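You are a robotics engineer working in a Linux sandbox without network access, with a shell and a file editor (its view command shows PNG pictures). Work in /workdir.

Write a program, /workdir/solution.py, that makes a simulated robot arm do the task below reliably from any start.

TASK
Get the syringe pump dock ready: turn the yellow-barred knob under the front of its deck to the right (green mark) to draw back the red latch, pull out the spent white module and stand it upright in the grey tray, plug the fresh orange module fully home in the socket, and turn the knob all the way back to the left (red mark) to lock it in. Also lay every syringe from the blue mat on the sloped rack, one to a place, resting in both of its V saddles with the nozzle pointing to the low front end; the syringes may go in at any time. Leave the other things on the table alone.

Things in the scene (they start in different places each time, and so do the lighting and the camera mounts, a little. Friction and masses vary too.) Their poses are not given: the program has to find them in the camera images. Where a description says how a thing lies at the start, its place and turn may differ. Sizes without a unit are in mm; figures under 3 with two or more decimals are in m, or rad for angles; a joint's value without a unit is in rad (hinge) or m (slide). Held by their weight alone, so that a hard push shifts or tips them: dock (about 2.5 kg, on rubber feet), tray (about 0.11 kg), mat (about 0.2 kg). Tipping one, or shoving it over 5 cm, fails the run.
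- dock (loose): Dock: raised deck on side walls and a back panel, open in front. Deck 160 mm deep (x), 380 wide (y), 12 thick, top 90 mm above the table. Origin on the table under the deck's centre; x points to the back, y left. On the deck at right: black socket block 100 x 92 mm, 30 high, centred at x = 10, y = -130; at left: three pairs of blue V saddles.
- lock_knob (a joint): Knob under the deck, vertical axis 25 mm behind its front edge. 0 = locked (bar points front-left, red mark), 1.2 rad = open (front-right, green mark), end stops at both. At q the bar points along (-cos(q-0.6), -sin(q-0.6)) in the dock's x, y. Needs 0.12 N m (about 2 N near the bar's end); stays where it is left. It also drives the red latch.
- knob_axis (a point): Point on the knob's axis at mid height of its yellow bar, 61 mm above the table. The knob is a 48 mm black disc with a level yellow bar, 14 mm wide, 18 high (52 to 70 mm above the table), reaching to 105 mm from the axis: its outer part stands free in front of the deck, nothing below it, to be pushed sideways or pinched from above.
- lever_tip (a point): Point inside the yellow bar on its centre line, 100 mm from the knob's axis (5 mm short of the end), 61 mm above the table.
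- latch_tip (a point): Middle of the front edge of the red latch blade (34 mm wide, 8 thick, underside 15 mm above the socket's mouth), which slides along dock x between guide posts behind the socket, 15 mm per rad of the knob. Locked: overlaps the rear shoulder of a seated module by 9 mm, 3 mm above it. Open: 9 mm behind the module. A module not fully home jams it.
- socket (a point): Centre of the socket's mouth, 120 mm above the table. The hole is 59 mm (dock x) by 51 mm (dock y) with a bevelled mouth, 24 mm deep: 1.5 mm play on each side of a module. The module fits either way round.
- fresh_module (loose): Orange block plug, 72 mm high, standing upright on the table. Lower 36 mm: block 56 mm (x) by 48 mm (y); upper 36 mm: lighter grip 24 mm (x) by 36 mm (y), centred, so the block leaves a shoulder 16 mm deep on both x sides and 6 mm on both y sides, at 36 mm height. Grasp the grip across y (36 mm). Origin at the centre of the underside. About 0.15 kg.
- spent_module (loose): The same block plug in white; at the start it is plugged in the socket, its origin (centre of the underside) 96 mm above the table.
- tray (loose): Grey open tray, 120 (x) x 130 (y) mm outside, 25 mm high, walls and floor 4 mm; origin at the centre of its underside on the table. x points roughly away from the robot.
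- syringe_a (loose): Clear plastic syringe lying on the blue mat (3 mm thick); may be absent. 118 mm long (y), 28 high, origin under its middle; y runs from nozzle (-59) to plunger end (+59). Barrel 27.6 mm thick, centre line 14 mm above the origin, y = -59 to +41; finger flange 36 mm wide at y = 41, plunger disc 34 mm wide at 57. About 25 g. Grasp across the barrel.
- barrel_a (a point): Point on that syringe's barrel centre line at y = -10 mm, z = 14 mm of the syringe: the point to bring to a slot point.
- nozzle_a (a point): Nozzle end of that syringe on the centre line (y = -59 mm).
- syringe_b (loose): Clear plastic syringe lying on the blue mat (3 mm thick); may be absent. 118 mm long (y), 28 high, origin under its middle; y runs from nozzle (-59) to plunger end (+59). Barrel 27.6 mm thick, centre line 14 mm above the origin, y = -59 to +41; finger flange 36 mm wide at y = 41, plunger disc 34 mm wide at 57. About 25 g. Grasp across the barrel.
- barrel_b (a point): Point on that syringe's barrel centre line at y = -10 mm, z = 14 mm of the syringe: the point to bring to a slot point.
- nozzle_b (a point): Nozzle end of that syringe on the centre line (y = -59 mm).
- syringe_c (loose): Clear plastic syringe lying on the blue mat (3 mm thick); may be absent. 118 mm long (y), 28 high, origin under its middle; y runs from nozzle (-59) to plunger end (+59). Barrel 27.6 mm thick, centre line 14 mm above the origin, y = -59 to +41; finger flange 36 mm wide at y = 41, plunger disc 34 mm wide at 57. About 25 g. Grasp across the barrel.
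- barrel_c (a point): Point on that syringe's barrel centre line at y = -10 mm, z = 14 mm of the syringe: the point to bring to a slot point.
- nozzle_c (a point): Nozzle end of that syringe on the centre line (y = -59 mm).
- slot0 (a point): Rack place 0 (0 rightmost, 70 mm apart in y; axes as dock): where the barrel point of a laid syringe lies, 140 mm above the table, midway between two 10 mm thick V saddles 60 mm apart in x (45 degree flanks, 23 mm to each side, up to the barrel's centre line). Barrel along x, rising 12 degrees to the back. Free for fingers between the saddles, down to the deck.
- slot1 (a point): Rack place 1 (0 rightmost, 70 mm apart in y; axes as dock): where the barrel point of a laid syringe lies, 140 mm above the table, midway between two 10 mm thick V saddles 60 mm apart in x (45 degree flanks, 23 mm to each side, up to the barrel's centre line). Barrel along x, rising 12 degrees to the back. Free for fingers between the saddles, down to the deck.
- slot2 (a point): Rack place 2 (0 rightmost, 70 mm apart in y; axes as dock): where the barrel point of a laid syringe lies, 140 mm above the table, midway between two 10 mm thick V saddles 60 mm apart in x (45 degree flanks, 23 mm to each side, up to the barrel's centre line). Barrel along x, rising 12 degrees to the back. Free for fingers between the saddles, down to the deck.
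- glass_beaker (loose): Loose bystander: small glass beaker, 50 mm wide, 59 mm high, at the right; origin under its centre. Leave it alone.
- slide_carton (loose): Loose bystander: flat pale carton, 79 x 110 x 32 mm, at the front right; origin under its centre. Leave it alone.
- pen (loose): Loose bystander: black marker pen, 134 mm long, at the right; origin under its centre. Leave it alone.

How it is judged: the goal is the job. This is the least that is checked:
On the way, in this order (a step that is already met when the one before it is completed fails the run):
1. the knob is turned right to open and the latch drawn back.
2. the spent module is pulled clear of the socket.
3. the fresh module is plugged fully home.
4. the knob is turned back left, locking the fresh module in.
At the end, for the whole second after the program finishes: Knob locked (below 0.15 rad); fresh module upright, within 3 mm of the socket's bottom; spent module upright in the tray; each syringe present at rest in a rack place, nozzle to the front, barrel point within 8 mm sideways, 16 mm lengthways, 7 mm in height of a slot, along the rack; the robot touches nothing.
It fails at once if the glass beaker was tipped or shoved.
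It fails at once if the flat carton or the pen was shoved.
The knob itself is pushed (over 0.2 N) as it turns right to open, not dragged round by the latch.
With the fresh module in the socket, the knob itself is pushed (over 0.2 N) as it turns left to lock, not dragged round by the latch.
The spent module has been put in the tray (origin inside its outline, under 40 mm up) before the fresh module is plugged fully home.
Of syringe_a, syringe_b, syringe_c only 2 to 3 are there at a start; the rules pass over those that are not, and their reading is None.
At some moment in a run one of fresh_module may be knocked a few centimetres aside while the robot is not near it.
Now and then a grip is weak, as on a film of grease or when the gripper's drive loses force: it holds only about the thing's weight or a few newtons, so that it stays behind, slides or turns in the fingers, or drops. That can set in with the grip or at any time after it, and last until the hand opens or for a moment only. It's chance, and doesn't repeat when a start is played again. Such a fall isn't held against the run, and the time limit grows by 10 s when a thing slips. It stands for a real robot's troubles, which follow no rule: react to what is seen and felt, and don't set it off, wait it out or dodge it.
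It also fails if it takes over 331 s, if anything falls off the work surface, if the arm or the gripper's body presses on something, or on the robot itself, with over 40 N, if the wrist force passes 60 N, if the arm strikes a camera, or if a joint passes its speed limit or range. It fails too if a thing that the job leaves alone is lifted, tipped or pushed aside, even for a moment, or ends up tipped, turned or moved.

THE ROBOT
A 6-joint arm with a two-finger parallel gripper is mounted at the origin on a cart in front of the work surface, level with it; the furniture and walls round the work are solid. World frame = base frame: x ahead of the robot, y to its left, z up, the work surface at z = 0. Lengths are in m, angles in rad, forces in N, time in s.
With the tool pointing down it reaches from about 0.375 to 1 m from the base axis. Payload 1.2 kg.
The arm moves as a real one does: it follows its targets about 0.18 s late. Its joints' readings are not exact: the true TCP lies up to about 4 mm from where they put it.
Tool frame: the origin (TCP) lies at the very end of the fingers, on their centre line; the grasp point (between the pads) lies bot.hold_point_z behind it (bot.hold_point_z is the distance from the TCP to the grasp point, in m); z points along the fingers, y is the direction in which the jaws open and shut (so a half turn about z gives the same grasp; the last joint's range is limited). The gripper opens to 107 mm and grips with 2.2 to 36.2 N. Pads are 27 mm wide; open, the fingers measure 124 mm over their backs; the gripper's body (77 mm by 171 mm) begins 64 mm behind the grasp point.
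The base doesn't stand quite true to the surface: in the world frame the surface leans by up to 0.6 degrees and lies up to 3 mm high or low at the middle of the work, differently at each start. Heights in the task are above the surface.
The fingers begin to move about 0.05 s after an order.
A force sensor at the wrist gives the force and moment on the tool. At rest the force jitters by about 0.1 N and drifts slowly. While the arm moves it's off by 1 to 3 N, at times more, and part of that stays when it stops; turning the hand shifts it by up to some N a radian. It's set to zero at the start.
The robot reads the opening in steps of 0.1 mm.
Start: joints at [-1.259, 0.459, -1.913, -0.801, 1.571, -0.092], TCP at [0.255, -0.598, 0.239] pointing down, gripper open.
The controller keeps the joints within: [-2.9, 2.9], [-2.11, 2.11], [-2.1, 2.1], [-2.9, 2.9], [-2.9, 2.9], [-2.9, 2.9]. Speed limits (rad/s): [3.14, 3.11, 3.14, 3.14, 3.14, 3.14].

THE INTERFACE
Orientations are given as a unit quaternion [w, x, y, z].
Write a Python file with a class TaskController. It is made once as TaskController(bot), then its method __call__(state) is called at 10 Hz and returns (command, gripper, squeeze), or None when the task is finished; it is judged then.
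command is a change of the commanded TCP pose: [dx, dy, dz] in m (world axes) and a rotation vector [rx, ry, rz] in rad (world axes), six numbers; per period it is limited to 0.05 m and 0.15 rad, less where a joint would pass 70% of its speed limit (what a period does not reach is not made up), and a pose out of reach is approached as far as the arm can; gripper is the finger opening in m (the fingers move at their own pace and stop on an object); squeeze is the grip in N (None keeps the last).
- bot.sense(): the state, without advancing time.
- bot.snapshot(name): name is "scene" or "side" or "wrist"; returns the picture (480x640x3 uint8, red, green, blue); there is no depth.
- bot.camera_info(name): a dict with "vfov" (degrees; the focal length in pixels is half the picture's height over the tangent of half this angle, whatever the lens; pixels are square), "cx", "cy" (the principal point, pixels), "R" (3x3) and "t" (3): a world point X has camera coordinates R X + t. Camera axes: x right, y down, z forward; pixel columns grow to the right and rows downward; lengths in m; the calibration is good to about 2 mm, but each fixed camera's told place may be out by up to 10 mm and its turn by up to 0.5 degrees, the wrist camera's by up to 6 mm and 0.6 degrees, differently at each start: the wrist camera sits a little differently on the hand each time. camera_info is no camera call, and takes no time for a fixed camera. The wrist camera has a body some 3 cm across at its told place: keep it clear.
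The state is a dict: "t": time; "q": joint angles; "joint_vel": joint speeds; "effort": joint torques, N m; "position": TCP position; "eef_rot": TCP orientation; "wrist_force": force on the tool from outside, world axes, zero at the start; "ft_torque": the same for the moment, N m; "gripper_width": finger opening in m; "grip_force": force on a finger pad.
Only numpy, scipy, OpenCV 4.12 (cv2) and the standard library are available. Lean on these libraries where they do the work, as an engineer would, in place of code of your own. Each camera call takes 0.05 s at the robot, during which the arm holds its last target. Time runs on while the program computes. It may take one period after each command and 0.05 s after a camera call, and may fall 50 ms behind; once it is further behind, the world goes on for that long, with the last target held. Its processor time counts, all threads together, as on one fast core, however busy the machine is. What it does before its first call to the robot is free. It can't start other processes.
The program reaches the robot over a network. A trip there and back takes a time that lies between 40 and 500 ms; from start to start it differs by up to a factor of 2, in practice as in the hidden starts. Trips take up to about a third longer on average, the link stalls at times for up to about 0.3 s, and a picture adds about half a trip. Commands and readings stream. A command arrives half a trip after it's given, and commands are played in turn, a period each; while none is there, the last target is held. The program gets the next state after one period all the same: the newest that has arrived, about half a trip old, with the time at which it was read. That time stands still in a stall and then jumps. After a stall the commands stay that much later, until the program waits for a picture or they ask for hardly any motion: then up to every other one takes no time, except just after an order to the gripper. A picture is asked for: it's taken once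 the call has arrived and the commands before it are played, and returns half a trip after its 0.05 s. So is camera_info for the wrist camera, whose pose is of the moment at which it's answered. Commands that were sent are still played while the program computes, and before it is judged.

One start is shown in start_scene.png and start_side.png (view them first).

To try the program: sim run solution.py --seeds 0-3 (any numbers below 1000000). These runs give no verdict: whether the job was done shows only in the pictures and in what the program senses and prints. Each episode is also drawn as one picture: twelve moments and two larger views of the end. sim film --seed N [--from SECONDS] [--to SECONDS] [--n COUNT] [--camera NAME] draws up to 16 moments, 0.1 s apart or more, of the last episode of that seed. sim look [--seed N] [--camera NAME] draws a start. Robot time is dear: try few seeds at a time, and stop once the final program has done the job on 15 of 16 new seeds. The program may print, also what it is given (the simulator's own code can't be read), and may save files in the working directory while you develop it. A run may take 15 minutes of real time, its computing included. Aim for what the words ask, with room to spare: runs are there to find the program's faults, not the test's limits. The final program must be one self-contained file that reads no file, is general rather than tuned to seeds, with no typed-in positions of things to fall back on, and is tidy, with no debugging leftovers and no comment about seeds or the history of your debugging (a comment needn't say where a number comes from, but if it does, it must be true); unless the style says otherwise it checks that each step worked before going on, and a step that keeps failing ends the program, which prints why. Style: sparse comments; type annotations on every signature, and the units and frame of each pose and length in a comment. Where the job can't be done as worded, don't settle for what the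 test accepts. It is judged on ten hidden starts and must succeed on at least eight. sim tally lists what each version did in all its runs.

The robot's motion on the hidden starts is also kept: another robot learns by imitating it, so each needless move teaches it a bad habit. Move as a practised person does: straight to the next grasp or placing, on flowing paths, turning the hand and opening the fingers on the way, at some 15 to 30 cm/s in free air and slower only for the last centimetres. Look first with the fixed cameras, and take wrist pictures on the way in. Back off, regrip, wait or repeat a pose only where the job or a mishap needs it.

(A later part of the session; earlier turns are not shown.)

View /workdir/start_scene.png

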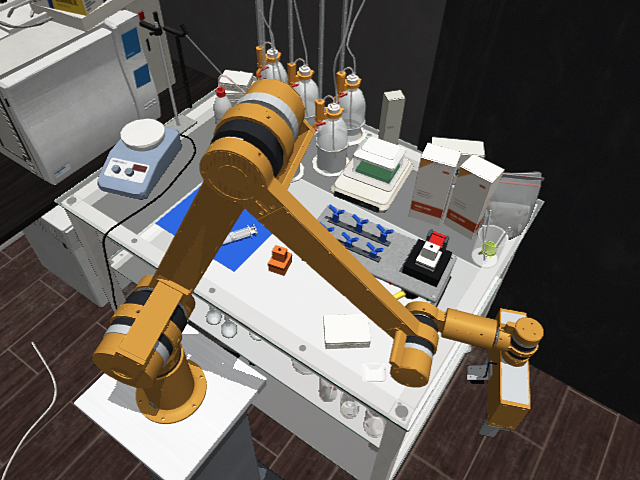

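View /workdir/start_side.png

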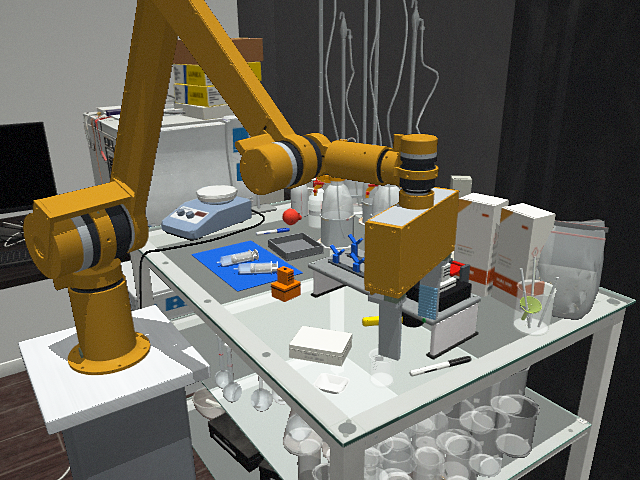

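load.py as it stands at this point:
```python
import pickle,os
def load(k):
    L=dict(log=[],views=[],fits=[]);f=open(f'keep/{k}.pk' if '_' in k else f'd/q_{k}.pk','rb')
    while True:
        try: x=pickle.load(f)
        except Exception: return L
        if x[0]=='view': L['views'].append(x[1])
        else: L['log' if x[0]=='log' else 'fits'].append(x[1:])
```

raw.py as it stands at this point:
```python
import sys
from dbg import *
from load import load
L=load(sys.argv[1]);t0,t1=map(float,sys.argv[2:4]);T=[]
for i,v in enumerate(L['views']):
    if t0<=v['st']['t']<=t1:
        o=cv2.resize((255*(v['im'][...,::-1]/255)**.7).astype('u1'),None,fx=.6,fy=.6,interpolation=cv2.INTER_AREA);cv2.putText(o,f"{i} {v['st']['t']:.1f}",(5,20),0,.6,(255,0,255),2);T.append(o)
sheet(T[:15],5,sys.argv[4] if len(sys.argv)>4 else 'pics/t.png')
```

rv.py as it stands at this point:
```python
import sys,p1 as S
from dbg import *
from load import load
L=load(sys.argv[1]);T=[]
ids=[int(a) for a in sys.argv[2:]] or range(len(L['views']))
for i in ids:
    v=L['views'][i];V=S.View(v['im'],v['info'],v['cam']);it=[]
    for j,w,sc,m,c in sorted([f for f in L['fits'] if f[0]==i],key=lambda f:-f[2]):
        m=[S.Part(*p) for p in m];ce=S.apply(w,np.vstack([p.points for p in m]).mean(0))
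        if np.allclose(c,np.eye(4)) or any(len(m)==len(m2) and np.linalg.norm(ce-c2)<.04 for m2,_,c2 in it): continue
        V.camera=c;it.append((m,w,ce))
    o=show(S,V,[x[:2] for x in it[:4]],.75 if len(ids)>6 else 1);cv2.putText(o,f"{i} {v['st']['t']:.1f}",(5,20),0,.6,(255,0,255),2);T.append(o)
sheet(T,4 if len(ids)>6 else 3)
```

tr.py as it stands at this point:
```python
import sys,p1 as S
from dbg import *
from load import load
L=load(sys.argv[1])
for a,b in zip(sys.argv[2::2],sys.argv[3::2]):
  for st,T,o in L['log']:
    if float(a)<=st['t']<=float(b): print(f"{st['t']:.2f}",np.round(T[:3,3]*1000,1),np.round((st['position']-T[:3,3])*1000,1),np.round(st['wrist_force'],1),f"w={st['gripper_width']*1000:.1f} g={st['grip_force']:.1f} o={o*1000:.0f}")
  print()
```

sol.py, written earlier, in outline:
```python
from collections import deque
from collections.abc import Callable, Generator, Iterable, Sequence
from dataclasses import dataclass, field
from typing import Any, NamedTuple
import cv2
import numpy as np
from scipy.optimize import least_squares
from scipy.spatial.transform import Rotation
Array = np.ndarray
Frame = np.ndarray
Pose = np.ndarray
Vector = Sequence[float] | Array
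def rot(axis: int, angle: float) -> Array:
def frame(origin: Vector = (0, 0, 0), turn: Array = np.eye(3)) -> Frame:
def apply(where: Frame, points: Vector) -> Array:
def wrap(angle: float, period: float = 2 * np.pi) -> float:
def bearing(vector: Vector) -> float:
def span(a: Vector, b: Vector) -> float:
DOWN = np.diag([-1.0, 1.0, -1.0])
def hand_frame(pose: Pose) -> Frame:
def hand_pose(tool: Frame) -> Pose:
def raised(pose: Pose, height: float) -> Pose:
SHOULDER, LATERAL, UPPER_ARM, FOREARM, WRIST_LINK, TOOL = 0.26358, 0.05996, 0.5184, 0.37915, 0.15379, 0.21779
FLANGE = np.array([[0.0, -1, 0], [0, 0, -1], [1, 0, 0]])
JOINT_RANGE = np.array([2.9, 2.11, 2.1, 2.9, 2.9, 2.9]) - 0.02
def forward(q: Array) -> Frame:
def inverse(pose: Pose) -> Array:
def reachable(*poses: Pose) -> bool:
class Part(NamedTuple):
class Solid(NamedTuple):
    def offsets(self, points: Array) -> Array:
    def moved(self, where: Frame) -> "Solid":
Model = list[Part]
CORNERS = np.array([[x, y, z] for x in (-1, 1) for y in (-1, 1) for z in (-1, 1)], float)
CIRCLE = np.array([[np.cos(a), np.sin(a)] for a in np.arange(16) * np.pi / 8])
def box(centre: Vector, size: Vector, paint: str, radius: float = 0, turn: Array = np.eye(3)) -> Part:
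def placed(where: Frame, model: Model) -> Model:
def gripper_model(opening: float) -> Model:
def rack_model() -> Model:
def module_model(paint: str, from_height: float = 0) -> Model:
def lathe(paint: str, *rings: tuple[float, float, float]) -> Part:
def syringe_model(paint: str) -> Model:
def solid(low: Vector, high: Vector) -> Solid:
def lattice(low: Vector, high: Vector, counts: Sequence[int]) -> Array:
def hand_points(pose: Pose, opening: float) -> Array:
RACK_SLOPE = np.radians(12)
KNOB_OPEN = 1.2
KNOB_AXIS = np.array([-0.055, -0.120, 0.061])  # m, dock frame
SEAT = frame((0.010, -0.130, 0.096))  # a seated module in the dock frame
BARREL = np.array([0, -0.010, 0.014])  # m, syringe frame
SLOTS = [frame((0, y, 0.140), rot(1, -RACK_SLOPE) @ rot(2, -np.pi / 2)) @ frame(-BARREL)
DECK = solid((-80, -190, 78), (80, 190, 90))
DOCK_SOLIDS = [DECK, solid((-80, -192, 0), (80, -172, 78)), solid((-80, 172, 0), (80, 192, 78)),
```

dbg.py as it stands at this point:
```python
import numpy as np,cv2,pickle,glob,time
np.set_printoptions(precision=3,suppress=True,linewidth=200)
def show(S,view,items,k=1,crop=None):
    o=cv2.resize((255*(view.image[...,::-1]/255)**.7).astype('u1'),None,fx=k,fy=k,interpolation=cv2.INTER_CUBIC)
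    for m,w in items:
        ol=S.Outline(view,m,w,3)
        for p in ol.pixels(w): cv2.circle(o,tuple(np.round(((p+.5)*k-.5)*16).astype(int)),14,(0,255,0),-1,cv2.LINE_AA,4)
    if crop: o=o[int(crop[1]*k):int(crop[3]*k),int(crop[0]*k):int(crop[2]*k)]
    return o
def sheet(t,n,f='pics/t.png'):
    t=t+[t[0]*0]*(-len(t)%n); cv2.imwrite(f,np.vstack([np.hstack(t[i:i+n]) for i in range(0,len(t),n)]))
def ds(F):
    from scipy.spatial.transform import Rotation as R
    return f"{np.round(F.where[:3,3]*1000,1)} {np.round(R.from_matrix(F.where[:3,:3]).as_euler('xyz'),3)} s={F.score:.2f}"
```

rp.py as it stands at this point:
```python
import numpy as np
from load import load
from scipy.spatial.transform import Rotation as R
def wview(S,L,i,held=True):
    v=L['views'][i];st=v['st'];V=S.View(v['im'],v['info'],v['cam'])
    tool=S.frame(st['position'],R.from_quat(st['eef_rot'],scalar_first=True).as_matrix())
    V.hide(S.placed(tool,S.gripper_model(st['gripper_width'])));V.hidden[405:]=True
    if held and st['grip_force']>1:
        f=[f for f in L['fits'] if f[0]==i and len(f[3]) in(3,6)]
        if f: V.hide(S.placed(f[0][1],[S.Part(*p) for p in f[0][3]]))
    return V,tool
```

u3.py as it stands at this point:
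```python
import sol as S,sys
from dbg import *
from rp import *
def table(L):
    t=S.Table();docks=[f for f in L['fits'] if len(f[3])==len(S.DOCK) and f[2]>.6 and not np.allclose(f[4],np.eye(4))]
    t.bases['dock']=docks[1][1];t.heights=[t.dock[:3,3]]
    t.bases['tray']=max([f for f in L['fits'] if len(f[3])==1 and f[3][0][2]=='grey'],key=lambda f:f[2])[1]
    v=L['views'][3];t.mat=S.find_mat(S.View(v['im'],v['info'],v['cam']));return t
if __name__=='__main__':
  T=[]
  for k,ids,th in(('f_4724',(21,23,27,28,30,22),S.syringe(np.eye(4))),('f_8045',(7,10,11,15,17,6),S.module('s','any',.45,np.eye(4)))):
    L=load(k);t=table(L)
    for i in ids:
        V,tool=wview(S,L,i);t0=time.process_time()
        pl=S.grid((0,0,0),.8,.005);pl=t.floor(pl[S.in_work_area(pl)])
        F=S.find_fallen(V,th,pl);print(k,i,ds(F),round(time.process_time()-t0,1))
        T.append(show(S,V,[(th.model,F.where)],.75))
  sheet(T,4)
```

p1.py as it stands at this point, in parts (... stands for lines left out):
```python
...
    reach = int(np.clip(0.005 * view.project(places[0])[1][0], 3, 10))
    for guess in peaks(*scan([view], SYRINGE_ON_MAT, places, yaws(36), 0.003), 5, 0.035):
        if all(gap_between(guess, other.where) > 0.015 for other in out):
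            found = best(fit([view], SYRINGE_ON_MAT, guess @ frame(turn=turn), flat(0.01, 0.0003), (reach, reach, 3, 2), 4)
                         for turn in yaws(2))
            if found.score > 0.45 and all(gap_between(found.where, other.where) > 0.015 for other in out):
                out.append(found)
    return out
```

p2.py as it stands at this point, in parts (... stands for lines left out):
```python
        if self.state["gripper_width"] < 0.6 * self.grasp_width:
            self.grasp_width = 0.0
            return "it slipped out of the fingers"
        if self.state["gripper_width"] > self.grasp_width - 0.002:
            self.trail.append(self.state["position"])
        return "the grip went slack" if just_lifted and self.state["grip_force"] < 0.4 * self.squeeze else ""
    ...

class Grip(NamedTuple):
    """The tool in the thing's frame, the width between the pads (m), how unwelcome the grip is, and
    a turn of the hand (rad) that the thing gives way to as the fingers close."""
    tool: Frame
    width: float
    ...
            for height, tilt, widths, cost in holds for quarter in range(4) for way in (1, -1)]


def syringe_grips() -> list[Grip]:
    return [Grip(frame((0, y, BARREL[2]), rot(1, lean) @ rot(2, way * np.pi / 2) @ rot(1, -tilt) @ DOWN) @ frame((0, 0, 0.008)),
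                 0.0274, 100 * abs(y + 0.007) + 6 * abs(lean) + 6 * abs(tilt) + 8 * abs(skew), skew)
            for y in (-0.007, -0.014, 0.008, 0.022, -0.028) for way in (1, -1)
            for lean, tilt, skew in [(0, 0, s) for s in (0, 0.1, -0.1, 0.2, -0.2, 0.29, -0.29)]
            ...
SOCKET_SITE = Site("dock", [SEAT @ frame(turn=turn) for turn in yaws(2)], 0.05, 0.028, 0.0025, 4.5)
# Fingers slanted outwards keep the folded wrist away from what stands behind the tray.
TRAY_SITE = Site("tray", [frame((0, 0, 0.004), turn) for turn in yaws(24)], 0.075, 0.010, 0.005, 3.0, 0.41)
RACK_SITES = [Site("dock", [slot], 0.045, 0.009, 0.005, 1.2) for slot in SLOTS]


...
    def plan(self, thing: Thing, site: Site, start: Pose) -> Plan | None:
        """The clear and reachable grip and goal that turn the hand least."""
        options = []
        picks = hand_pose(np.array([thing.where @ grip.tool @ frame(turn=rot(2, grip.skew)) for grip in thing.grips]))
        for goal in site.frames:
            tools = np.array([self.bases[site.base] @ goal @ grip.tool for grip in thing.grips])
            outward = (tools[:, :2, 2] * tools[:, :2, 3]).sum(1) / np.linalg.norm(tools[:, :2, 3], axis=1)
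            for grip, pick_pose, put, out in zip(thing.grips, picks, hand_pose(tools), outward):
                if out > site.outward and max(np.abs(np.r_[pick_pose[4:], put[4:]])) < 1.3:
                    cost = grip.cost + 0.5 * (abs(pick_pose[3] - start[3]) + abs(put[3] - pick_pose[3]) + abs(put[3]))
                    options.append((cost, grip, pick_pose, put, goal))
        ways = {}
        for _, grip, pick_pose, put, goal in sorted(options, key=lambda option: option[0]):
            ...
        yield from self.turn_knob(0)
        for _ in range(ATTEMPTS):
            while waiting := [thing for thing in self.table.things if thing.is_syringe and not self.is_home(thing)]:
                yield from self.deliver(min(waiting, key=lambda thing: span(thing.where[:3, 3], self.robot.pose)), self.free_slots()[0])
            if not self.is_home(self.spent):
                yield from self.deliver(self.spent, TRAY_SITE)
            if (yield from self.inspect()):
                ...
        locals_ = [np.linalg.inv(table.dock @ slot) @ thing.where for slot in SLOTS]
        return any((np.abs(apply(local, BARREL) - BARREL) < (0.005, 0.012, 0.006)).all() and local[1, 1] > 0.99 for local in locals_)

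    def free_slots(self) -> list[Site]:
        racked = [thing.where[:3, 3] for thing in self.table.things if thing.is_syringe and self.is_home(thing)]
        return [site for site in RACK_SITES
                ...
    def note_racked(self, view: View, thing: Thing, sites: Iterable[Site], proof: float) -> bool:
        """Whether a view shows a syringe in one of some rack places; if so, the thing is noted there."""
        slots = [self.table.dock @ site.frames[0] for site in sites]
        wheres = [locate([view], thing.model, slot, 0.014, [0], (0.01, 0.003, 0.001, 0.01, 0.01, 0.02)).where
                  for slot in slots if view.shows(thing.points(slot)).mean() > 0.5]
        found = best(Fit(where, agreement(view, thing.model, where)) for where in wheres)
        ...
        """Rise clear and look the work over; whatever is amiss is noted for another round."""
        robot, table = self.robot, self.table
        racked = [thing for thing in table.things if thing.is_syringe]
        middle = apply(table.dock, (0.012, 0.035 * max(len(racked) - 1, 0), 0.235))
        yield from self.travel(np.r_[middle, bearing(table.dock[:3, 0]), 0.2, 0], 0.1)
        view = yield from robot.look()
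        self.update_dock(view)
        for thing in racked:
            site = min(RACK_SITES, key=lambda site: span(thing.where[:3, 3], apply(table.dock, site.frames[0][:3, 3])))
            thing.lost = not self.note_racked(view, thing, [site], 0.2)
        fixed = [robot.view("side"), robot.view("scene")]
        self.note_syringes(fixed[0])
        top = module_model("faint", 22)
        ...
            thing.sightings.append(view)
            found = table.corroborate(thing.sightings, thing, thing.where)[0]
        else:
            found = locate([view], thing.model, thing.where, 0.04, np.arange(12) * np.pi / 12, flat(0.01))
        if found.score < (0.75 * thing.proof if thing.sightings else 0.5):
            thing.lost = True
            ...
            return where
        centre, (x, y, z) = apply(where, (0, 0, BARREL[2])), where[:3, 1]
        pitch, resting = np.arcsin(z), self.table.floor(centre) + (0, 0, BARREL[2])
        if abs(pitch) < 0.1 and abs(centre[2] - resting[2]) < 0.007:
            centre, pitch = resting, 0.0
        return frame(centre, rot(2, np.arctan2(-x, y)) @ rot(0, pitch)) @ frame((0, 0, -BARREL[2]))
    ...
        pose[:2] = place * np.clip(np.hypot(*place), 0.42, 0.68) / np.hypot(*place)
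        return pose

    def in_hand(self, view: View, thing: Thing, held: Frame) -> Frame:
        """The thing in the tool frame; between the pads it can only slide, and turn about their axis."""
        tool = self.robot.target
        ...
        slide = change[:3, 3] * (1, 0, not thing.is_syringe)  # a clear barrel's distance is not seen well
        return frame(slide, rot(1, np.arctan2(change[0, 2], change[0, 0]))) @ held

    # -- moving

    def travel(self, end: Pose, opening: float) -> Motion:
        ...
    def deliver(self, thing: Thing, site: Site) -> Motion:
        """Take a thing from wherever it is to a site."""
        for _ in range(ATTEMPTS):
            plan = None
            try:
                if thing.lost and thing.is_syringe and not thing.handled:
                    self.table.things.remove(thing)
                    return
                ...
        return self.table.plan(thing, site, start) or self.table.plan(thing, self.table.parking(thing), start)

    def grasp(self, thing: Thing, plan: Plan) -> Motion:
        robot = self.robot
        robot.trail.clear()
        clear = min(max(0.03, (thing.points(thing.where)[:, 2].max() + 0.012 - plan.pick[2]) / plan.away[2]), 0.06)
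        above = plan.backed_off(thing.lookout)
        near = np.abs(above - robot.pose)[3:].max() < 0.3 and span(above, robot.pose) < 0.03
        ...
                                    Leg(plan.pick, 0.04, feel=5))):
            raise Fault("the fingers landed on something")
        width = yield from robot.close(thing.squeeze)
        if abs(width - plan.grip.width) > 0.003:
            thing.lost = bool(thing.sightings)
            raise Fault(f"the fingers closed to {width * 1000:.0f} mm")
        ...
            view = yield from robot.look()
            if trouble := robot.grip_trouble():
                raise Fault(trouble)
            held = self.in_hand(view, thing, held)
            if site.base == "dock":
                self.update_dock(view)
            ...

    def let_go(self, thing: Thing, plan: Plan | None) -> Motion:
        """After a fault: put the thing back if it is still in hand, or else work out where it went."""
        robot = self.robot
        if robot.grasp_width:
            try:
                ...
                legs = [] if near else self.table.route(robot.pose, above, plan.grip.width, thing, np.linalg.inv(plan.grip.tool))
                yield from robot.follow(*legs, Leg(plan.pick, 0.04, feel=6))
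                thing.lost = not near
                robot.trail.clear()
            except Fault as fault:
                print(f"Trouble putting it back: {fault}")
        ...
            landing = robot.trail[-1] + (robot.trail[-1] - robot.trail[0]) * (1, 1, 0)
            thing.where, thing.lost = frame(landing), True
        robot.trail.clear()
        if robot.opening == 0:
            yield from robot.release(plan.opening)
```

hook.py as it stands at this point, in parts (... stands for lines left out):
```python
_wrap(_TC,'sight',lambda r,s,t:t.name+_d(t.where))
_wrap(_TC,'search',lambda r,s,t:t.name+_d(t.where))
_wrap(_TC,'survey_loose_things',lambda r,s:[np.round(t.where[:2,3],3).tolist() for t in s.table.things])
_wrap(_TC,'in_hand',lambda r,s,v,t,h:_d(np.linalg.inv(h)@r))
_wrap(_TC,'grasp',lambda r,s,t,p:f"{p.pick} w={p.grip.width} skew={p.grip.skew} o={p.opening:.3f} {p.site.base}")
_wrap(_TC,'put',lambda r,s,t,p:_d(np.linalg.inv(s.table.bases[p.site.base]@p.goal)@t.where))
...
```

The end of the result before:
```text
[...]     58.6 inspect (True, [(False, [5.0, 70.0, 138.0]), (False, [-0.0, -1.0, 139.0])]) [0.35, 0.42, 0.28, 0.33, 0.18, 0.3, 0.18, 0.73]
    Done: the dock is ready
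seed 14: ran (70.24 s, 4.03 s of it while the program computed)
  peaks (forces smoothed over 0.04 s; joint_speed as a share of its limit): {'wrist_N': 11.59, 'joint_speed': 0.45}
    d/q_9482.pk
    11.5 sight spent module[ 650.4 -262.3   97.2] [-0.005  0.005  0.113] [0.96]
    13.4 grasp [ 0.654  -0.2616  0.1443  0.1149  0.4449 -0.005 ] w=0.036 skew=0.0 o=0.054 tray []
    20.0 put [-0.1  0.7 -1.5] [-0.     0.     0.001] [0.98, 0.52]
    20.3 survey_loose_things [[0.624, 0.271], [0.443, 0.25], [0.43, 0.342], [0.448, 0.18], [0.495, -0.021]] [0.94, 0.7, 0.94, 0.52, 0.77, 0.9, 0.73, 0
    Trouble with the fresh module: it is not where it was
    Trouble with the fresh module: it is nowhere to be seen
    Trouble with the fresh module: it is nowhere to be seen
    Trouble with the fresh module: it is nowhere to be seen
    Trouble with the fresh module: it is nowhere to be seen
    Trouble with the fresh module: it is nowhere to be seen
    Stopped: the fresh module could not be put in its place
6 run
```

```bash
cd /workdir && for k in 4469 2794 4806 3153 7280 9482; do cp d/q_$k.pk keep/n_$k.pk; done; python3 -c "
from load import load
for k in('4806','9482'):
  L=load(k);print([(i,round(v['st']['t'],1)) for i,v in enumerate(L['views'])])
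  print([(f[0],round(f[2],2)) for f in L['fits'] if f[0] in(8,9)])
"; python3 raw.py 9482 20 45 pics/a.png; python3 rv.py 4806 7 12 13 14 15 16; python3 tr.py 4806 50 52
```

View /workdir/pics/a.png

View /workdir/pics/t.png

```text
[(0, 0.3), (1, 0.3), (2, 5.1), (3, 5.4), (4, 8.7), (5, 11.2), (6, 16.9), (7, 19.9), (8, 22.6), (9, 27.4), (10, 31.6), (11, 34.6), (12, 37.8), (13, 42.8), (14, 49.0), (15, 52.9)]
[(8, np.float64(0.99)), (8, np.float64(0.43)), (9, np.float64(0.98)), (9, np.float64(0.99)), (9, np.float64(0.97))]
[(0, 0.4), (1, 0.4), (2, 5.3), (3, 5.6), (4, 9.0), (5, 11.5), (6, 17.2), (7, 20.3), (8, 23.1), (9, 25.2), (10, 26.8), (11, 28.6), (12, 30.3), (13, 32.4), (14, 34.2), (15, 35.9), (16, 37.6), (17, 39.3), (18, 41.5), (19, 43.4), (20, 45.0), (21, 46.7), (22, 48.4), (23, 50.6), (24, 52.5), (25, 54.1), (26, 55.8), (27, 57.6), (28, 59.7), (29, 61.6), (30, 63.3), (31, 65.0), (32, 66.7), (33, 68.8)]
[(8, np.float64(0.09)), (8, np.float64(0.2))]
50.02 [438.9 261.3  18.9] [-0.7 -0.  31.1] [-0.3  0.3  0.4] w=50.5 g=0.0 o=50
50.12 [438.9 261.3  13.9] [-0.9 -0.  26. ] [ 0.2  0.2 -0.3] w=50.5 g=0.0 o=50
50.22 [438.9 261.3  10.1] [-0.7  0.1 21.9] [ 0.1  0.3 -0.1] w=50.5 g=0.0 o=50
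50.33 [438.9 261.3   7.6] [-0.4  0.2 17.5] [-0.1 -0.2  0.7] w=50.5 g=0.0 o=50
50.42 [438.9 261.3   6.4] [-0.2  0.3 13.7] [-0.1 -0.   0.4] w=50.5 g=0.0 o=50
50.52 [438.9 261.3   6. ] [-0.2  0.3  9.1] [ 0.5 -0.1  1. ] w=50.5 g=0.0 o=50
50.62 [438.9 261.3   6. ] [-0.2  0.3  5.1] [-0.2  0.1  0.2] w=50.5 g=0.0 o=0
50.72 [438.9 261.3   6. ] [-0.2  0.3  2.4] [ 0.1 -0.4  0.5] w=50.5 g=0.0 o=0
50.82 [438.9 261.3   6. ] [-0.2  0.3  0.9] [-0.6 -0.2  0.2] w=50.2 g=0.0 o=0
50.92 [438.9 261.3   6. ] [-0.2  0.3  0.3] [-0.3 -0.1  0.3] w=35.8 g=0.0 o=0
51.02 [438.9 261.3   6. ] [-0.2  0.3  0.2] [-0.5 -0.1  1.8] w=30.8 g=10.2 o=0
51.12 [438.9 261.3   6. ] [-0.2  0.3  0.2] [-0.5 -0.1  2.1] w=30.8 g=10.2 o=50
51.22 [438.9 261.3   6. ] [-0.2  0.3  0.1] [-0.6  0.   3.2] w=30.8 g=10.2 o=50
51.32 [438.9 261.3   6. ] [-0.1  0.3  0.1] [-0.3 -0.2  2.5] w=30.9 g=1.9 o=50
51.42 [438.9 261.3   7.9] [-0.   0.4 -2.3] [-0.3 -0.1  0.4] w=45.6 g=0.0 o=50
51.52 [438.9 261.3  13.9] [-0.1  0.3 -8.5] [-0.4 -0.1  0.4] w=49.7 g=0.0 o=50
51.61 [438.9 261.3  25.3] [ -0.1   0.3 -19.9] [-0.4 -0.2  0.3] w=50.3 g=0.0 o=50
51.72 [438.9 261.3  43.2] [ -0.1   0.3 -37.8] [-0.4  0.  -0. ] w=50.3 g=0.0 o=50
51.83 [438.9 261.3  64.6] [ -0.3   0.2 -56.8] [-0.1 -0.4  0.1] w=50.5 g=0.0 o=50
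51.92 [438.9 261.4  83.6] [ -0.3   0.2 -69.7] [-0.6 -0.1 -0.6] w=50.5 g=0.0 o=50

Traceback (most recent call last):
  File "/workdir/rv.py", line 7, in <module>
    v=L['views'][i];V=S.View(v['im'],v['info'],v['cam']);it=[]
      ~~~~~~~~~~^^^
IndexError: list index out of range
```

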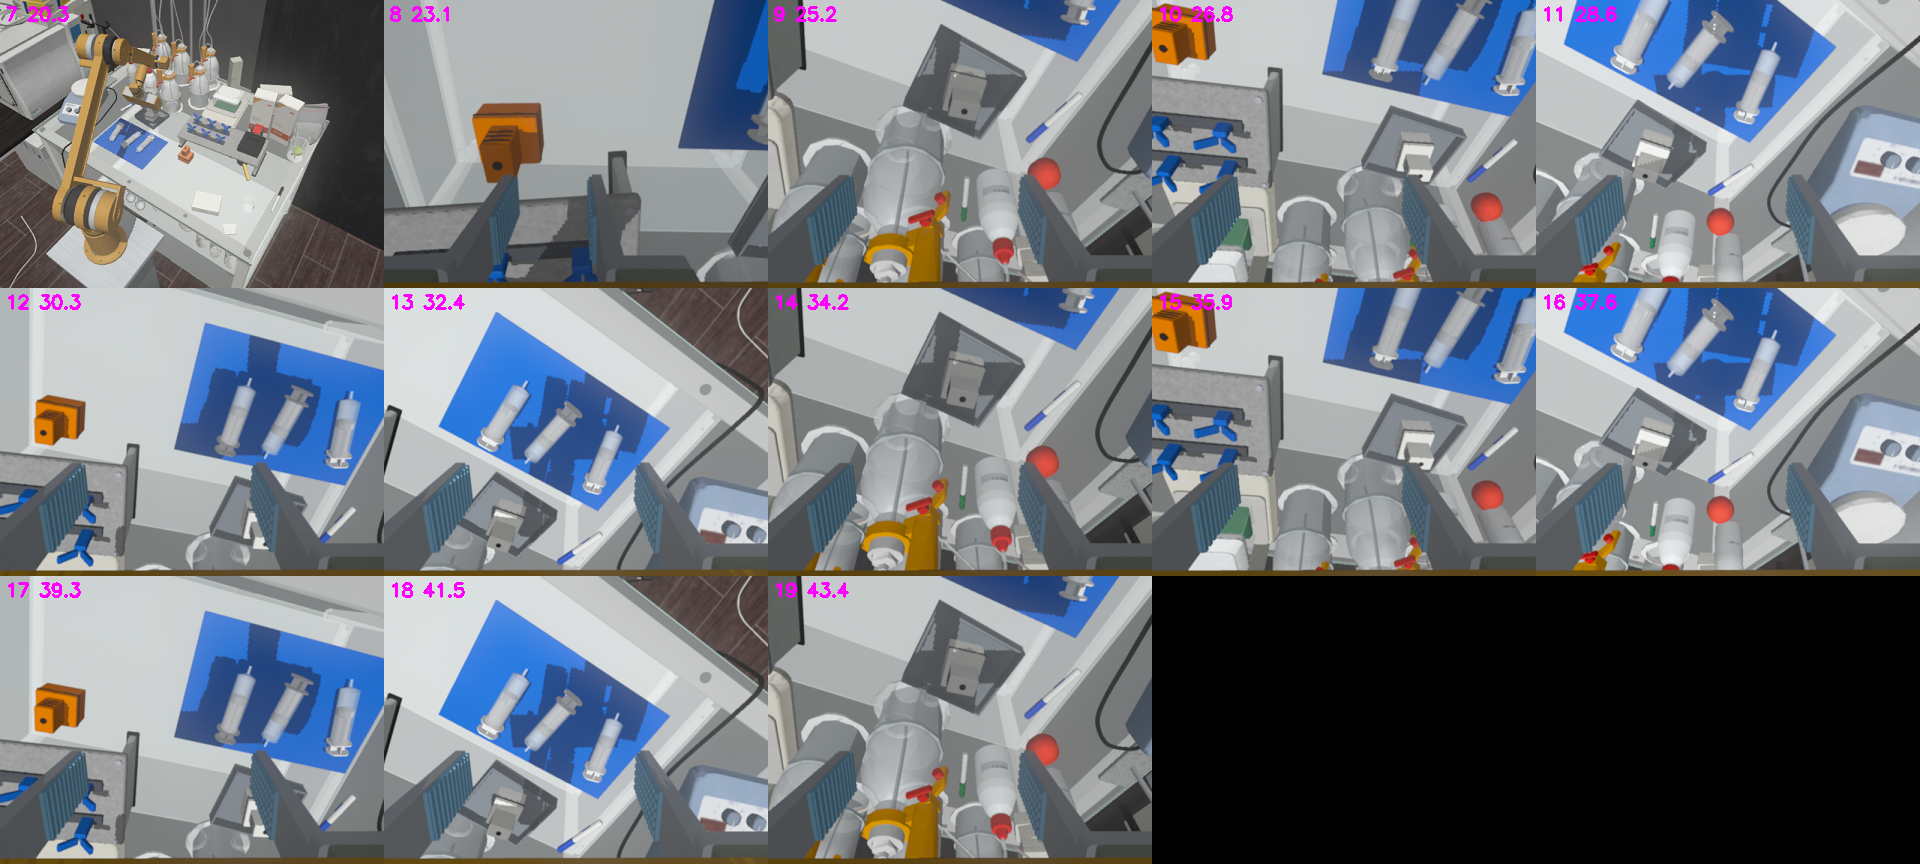

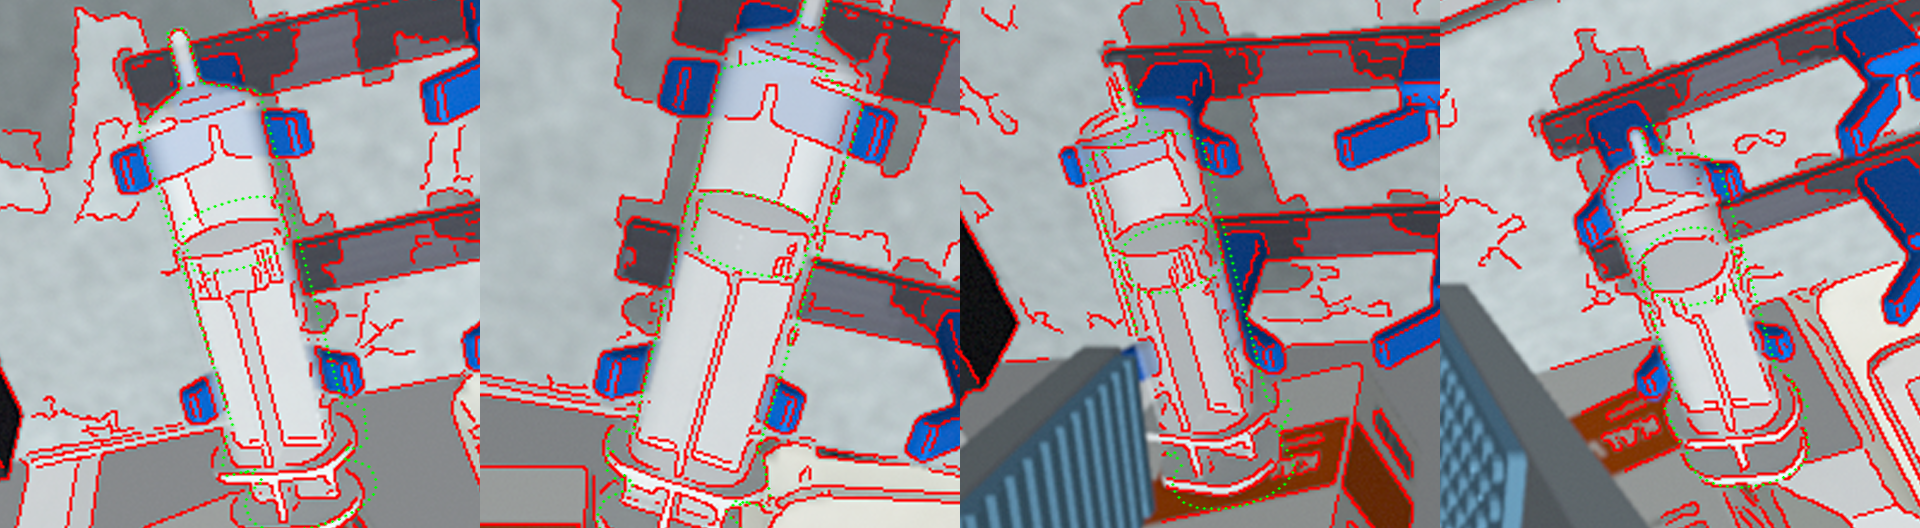

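```bash
cd /workdir && python3 rv.py 4806 7 12 13 14 15
```

View /workdir/pics/t.png

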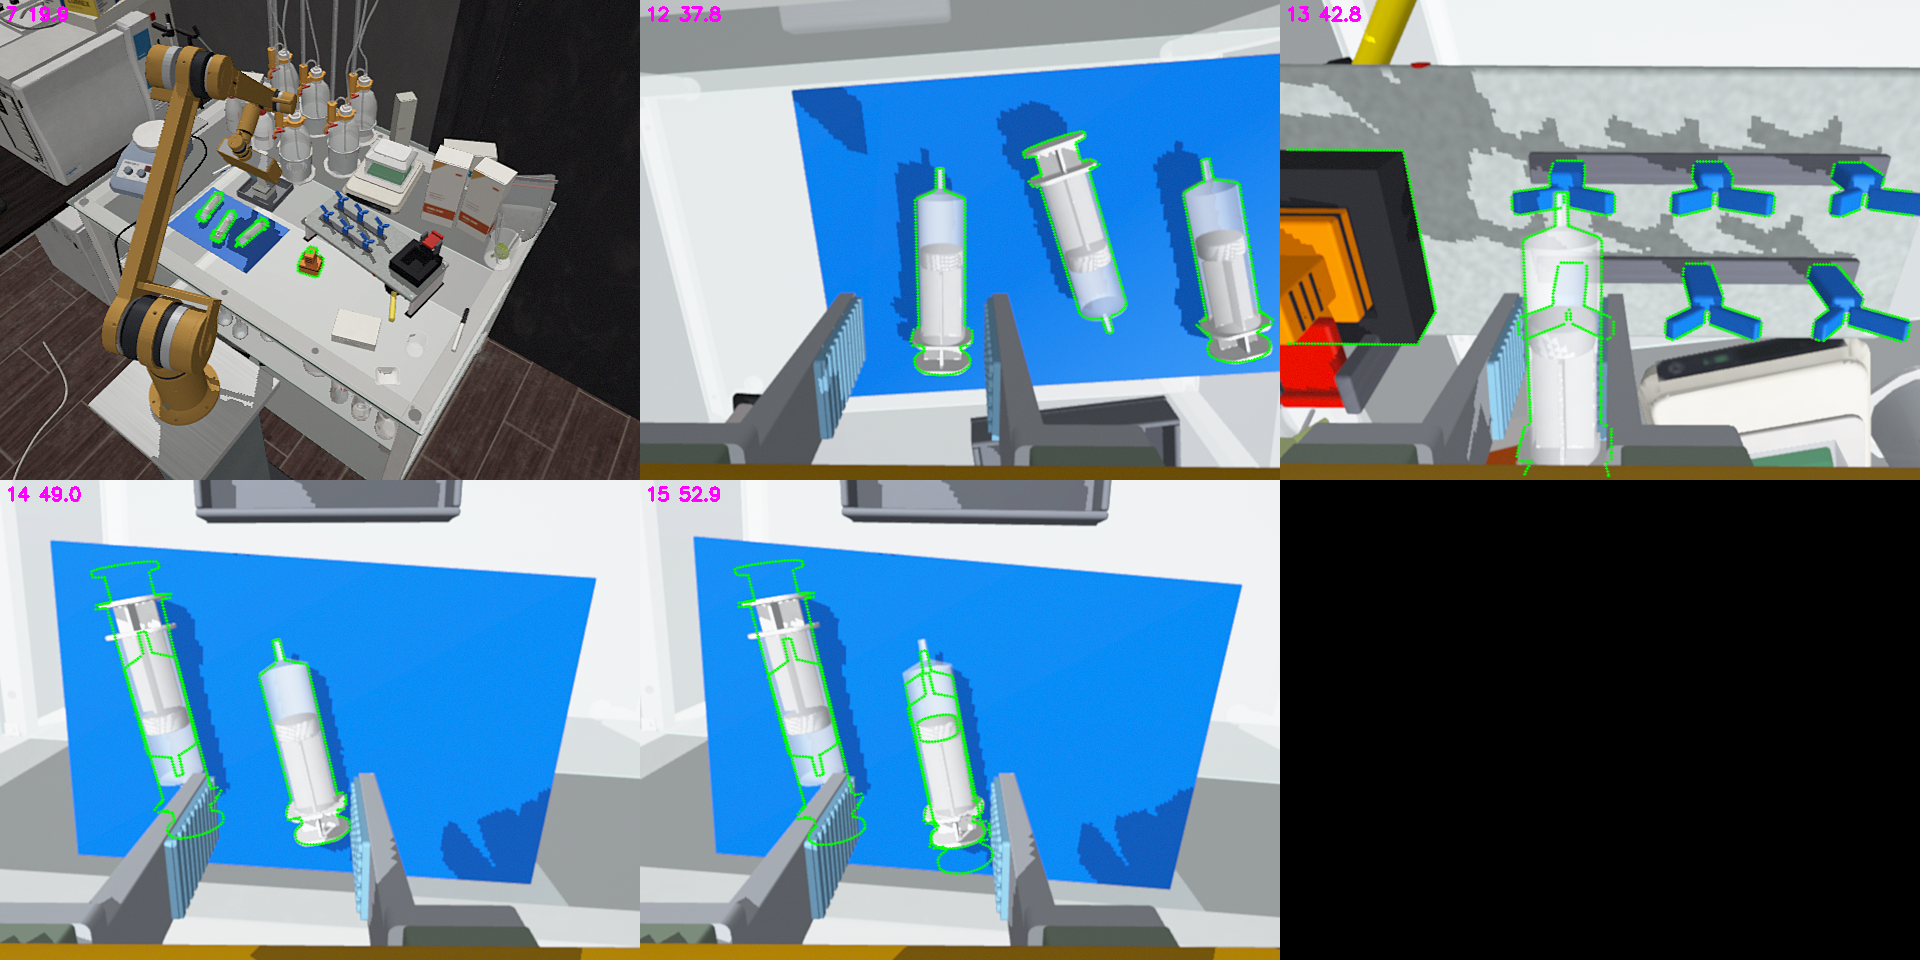

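```bash
cd /workdir && cp sol.py sol_prev.py && python3 - <<'E'
def sub(s,a,b):
    assert s.count(a)==1,(s.count(a),a)
    return s.replace(a,b)
s=open('p1.py').read()
s=sub(s,'''            found = best(fit([view], SYRINGE_ON_MAT, guess @ frame(turn=turn), flat(0.01, 0.0003), (reach, reach, 3, 2), 4)
                         for turn in yaws(2))
''','''            line = fit([view], SYRINGE_ON_MAT, guess, flat(0.01, 0.0003), (reach, reach), 6).where
            along = apply(line, lattice((0, -24, 0), (0, 24, 0), (1, 25, 1)))
            found = best(fit([view], SYRINGE_ON_MAT, start, flat(0.01, 0.0003), (reach * 2 // 3, 3, 2), 4) for turn in yaws(2)
                         for start in peaks(*scan([view], SYRINGE_ON_MAT, along, [line[:3, :3] @ turn], 0.0015), 1, 0))
''')
open('p1.py','w').write(s)
s=open('p2.py').read()
s=sub(s,'''    a turn of the hand (rad) that the thing gives way to as the fingers close."""''','''    the angle (rad) between the pads and the thing's sides, part of which is lost as they close."""''')
s=sub(s,'''def syringe_grips() -> list[Grip]:
''','''def syringe_grips() -> list[Grip]:
    """Skew grips bridge the headings that the last joint cannot turn to."""
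''')
s=sub(s,"@ DOWN) @ frame((0, 0, 0.008)),","@ DOWN) @ frame((0, 0, 0.008), rot(2, skew)),")
s=sub(s,"[thing.where @ grip.tool @ frame(turn=rot(2, grip.skew)) for grip","[thing.where @ grip.tool for grip")
s=sub(s,"+ abs(put[3]))\n","+ abs(put[3]) + span(pick_pose, put))\n")
s=sub(s,'RACK_SITES = [Site("dock", [slot], 0.045, 0.009, 0.005, 1.2) for slot in SLOTS]','RACK_SITE = Site("dock", SLOTS, 0.045, 0.009, 0.005, 1.2)')
s=sub(s,'> self.grasp_width - 0.002:','> 0.85 * self.grasp_width:')
a=s.index("    def free_slots");b=s.index("        wheres = [locate")
s=s[:a]+'''    def free_slots(self) -> list[Frame]:
        racked = [thing.where[:3, 3] for thing in self.table.things if thing.is_syringe and self.is_home(thing)]
        return [slot for slot in SLOTS if all(span(place, apply(self.table.dock, slot[:3, 3])) > 0.035 for place in racked)]

    def note_racked(self, view: View, thing: Thing, slots: Iterable[Frame], proof: float) -> bool:
        """Whether a view shows a syringe in one of some slots (dock frame); if so, the thing is noted there."""
        slots = [self.table.dock @ slot for slot in slots]
'''+s[b:]
s=sub(s,'''                yield from self.deliver(min(waiting, key=lambda thing: span(thing.where[:3, 3], self.robot.pose)), self.free_slots()[0])
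''','''                nearest = min(waiting, key=lambda thing: span(thing.where[:3, 3], self.robot.pose))
                yield from self.deliver(nearest, RACK_SITE._replace(frames=self.free_slots()))
''')
s=sub(s,'''            site = min(RACK_SITES, key=lambda site: span(thing.where[:3, 3], apply(table.dock, site.frames[0][:3, 3])))
            thing.lost = not self.note_racked(view, thing, [site], 0.2)
''','''            slot = min(SLOTS, key=lambda slot: span(thing.where[:3, 3], apply(table.dock, slot[:3, 3])))
            thing.lost = not self.note_racked(view, thing, [slot], 0.2)
''')
s=sub(s,'''        middle = apply(table.dock, (0.012, 0.035 * max(len(racked) - 1, 0), 0.235))
        yield from self.travel(np.r_[middle, bearing(table.dock[:3, 0]), 0.2, 0], 0.1)
''','''        middle, back = np.mean([thing.where[:3, 3] for thing in racked] or [robot.pose[:3]], axis=0), bearing(table.dock[:3, 0])
        poses = [np.r_[middle[:2], 0.235, heading, 0.2 * np.cos(heading - back), 0] for heading in np.linspace(robot.pose[3], back, 12)]
        yield from self.travel(next((pose for pose in poses if reachable(pose, raised(pose, -0.05))), poses[-1]), 0.1)
''')
s=sub(s,"thing.where, 0.04, np.arange(12) * np.pi / 12, flat(0.01))","thing.where, 0.07, np.arange(12) * np.pi / 12, flat(0.01))")
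s=sub(s,"if abs(pitch) < 0.1 and abs(centre[2] - resting[2]) < 0.007:","if abs(pitch) < 0.1 and -0.015 < centre[2] - resting[2] < 0.007:")
a=s.index("    def in_hand");b=s.index("    # -- moving")
s=s[:a]+'''    def in_hand(self, view: View, thing: Thing, grip: Grip) -> Frame:
        """The thing in the tool frame; it may have slid between the pads, and turned about their axis."""
        tool, held = self.robot.target, np.linalg.inv(grip.tool)
        model, twist = (placed(held, SYRINGE_IN_HAND), 0.04) if thing.is_syringe else (placed(held, thing.model), 0.003)
        steady = best(fit([view], model, tool @ frame(turn=rot(2, angle)), (0.003, 0.003, 0.003, 0.003, 0.02, twist), (12, 6, 3, 3))
                      for angle in {0, grip.skew / 2, grip.skew})
        slides = apply(tool, grid((0, 0, 0), 0.028, 0.0035)[:, [0, 2, 1]])
        guesses = peaks(*scan([view], model, slides, [tool[:3, :3] @ rot(1, 0.14 * step) for step in range(-10, 11)], 0.002), 1, 0)
        slipped = best(fit([view], model, guess, (0.005, 0.005, 0.005, 0.01, 0.1, twist), (12, 8, 4, 3)) for guess in guesses)
        found = slipped if slipped.score > steady.score + 0.1 else steady
        if found.score < 0.35:
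            raise Fault("its place in the fingers is unclear")
        view.hide(placed(found.where, model))
        change = np.linalg.inv(tool) @ found.where
        slide, (skew, pitch, _) = change[:3, 3] * (1, 0, 1), Rotation.from_matrix(change[:3, :3]).as_euler("ZYX")
        if thing.is_syringe:  # a clear barrel's distance is not seen well, so only plain changes are believed
            slide, pitch = slide * (abs(slide[0]) > 0.005, 0, 0), pitch * (abs(pitch) > 0.06)
        return frame(slide, rot(2, skew * (abs(skew) > 0.03)) @ rot(1, pitch)) @ held

'''+s[b:]
s=sub(s,"held = self.in_hand(view, thing, held)","held = self.in_hand(view, thing, plan.grip)")
s=sub(s,"        if abs(width - plan.grip.width) > 0.003:","        if not -0.003 < width - plan.grip.width < 0.003 + 0.03 * abs(plan.grip.skew):")
s=sub(s,"        robot = self.robot\n        robot.trail.clear()\n","        robot = self.robot\n")
s=sub(s,"            plan = None\n            try:","            plan = None\n            self.robot.trail.clear()\n            try:")
s=sub(s,"        robot.trail.clear()\n        if robot.opening == 0:","        if robot.opening == 0:")
open('p2.py','w').write(s)
s=open('hook.py').read()
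s=sub(s,"lambda r,s,v,t,h:_d(np.linalg.inv(h)@r)","lambda r,s,v,t,g:_d(r@g.tool)")
open('hook.py','w').write(s)
E
cat p1.py p2.py > sol.py
cat > u13.py <<'E'
import sol as S,sol_prev as P,glob
from dbg import *
from rp import *
from u3 import table
for f in sorted(glob.glob('keep/n_*.pk')):
    k=f[5:-3];L=load(k);t=table(L)
    for i,v in enumerate(L['views']):
        fs=[x for x in L['fits'] if x[0]==i and x[3][0][2]=='clear']
        if not fs: continue
        z=np.median([x[1][2,3] for x in fs]);lev=lambda p:p*(1,1,0)+(0,0,z);out=[]
        for M in(P,S):
            V=wview(M,L,i)[0] if np.linalg.norm(v['cam'][:3,3]-v['st']['position'])<.25 else M.View(v['im'],v['info'],v['cam'])
            t0=time.process_time();r=M.find_syringes(V,t.mat,lev)
            out.append(' '.join('%.0f,%.0f,%.1f:%.2f'%(*x.where[:2,3]*1000,S.bearing(x.where[:3,0]),x.score) for x in sorted(r,key=lambda x:x.where[1,3]))+' t%.2f'%(time.process_time()-t0))
        print(k,i,' | '.join(out))
E
python3 u13.py
```

```text
n_2794 7 437,167,-1.6:0.85 456,255,2.1:0.87 442,331,1.8:0.85 t0.32 | 436,167,-1.6:0.84 457,256,2.1:0.90 443,333,1.9:0.90 t0.32
n_2794 14 437,165,-1.6:0.56 458,252,2.1:0.90 444,329,1.9:0.62 t0.32 | 437,165,-1.6:0.78 458,253,2.1:0.87 444,329,1.9:0.63 t0.30
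n_2794 16 460,253,2.1:0.62 t0.32 | 460,253,2.1:0.62 446,329,1.9:0.82 t0.33
n_2794 18  t0.49 | 447,328,1.9:0.88 t0.47
n_2794 21  t0.35 |  t0.40
Traceback (most recent call last):
  File "/workdir/u13.py", line 6, in <module>
    k=f[5:-3];L=load(k);t=table(L)
                          ~~~~~^^^
  File "/workdir/u3.py", line 6, in table
    t.bases['dock']=docks[1][1];t.heights=[t.dock[:3,3]]
                    ~~~~~^^^
IndexError: list index out of range
```

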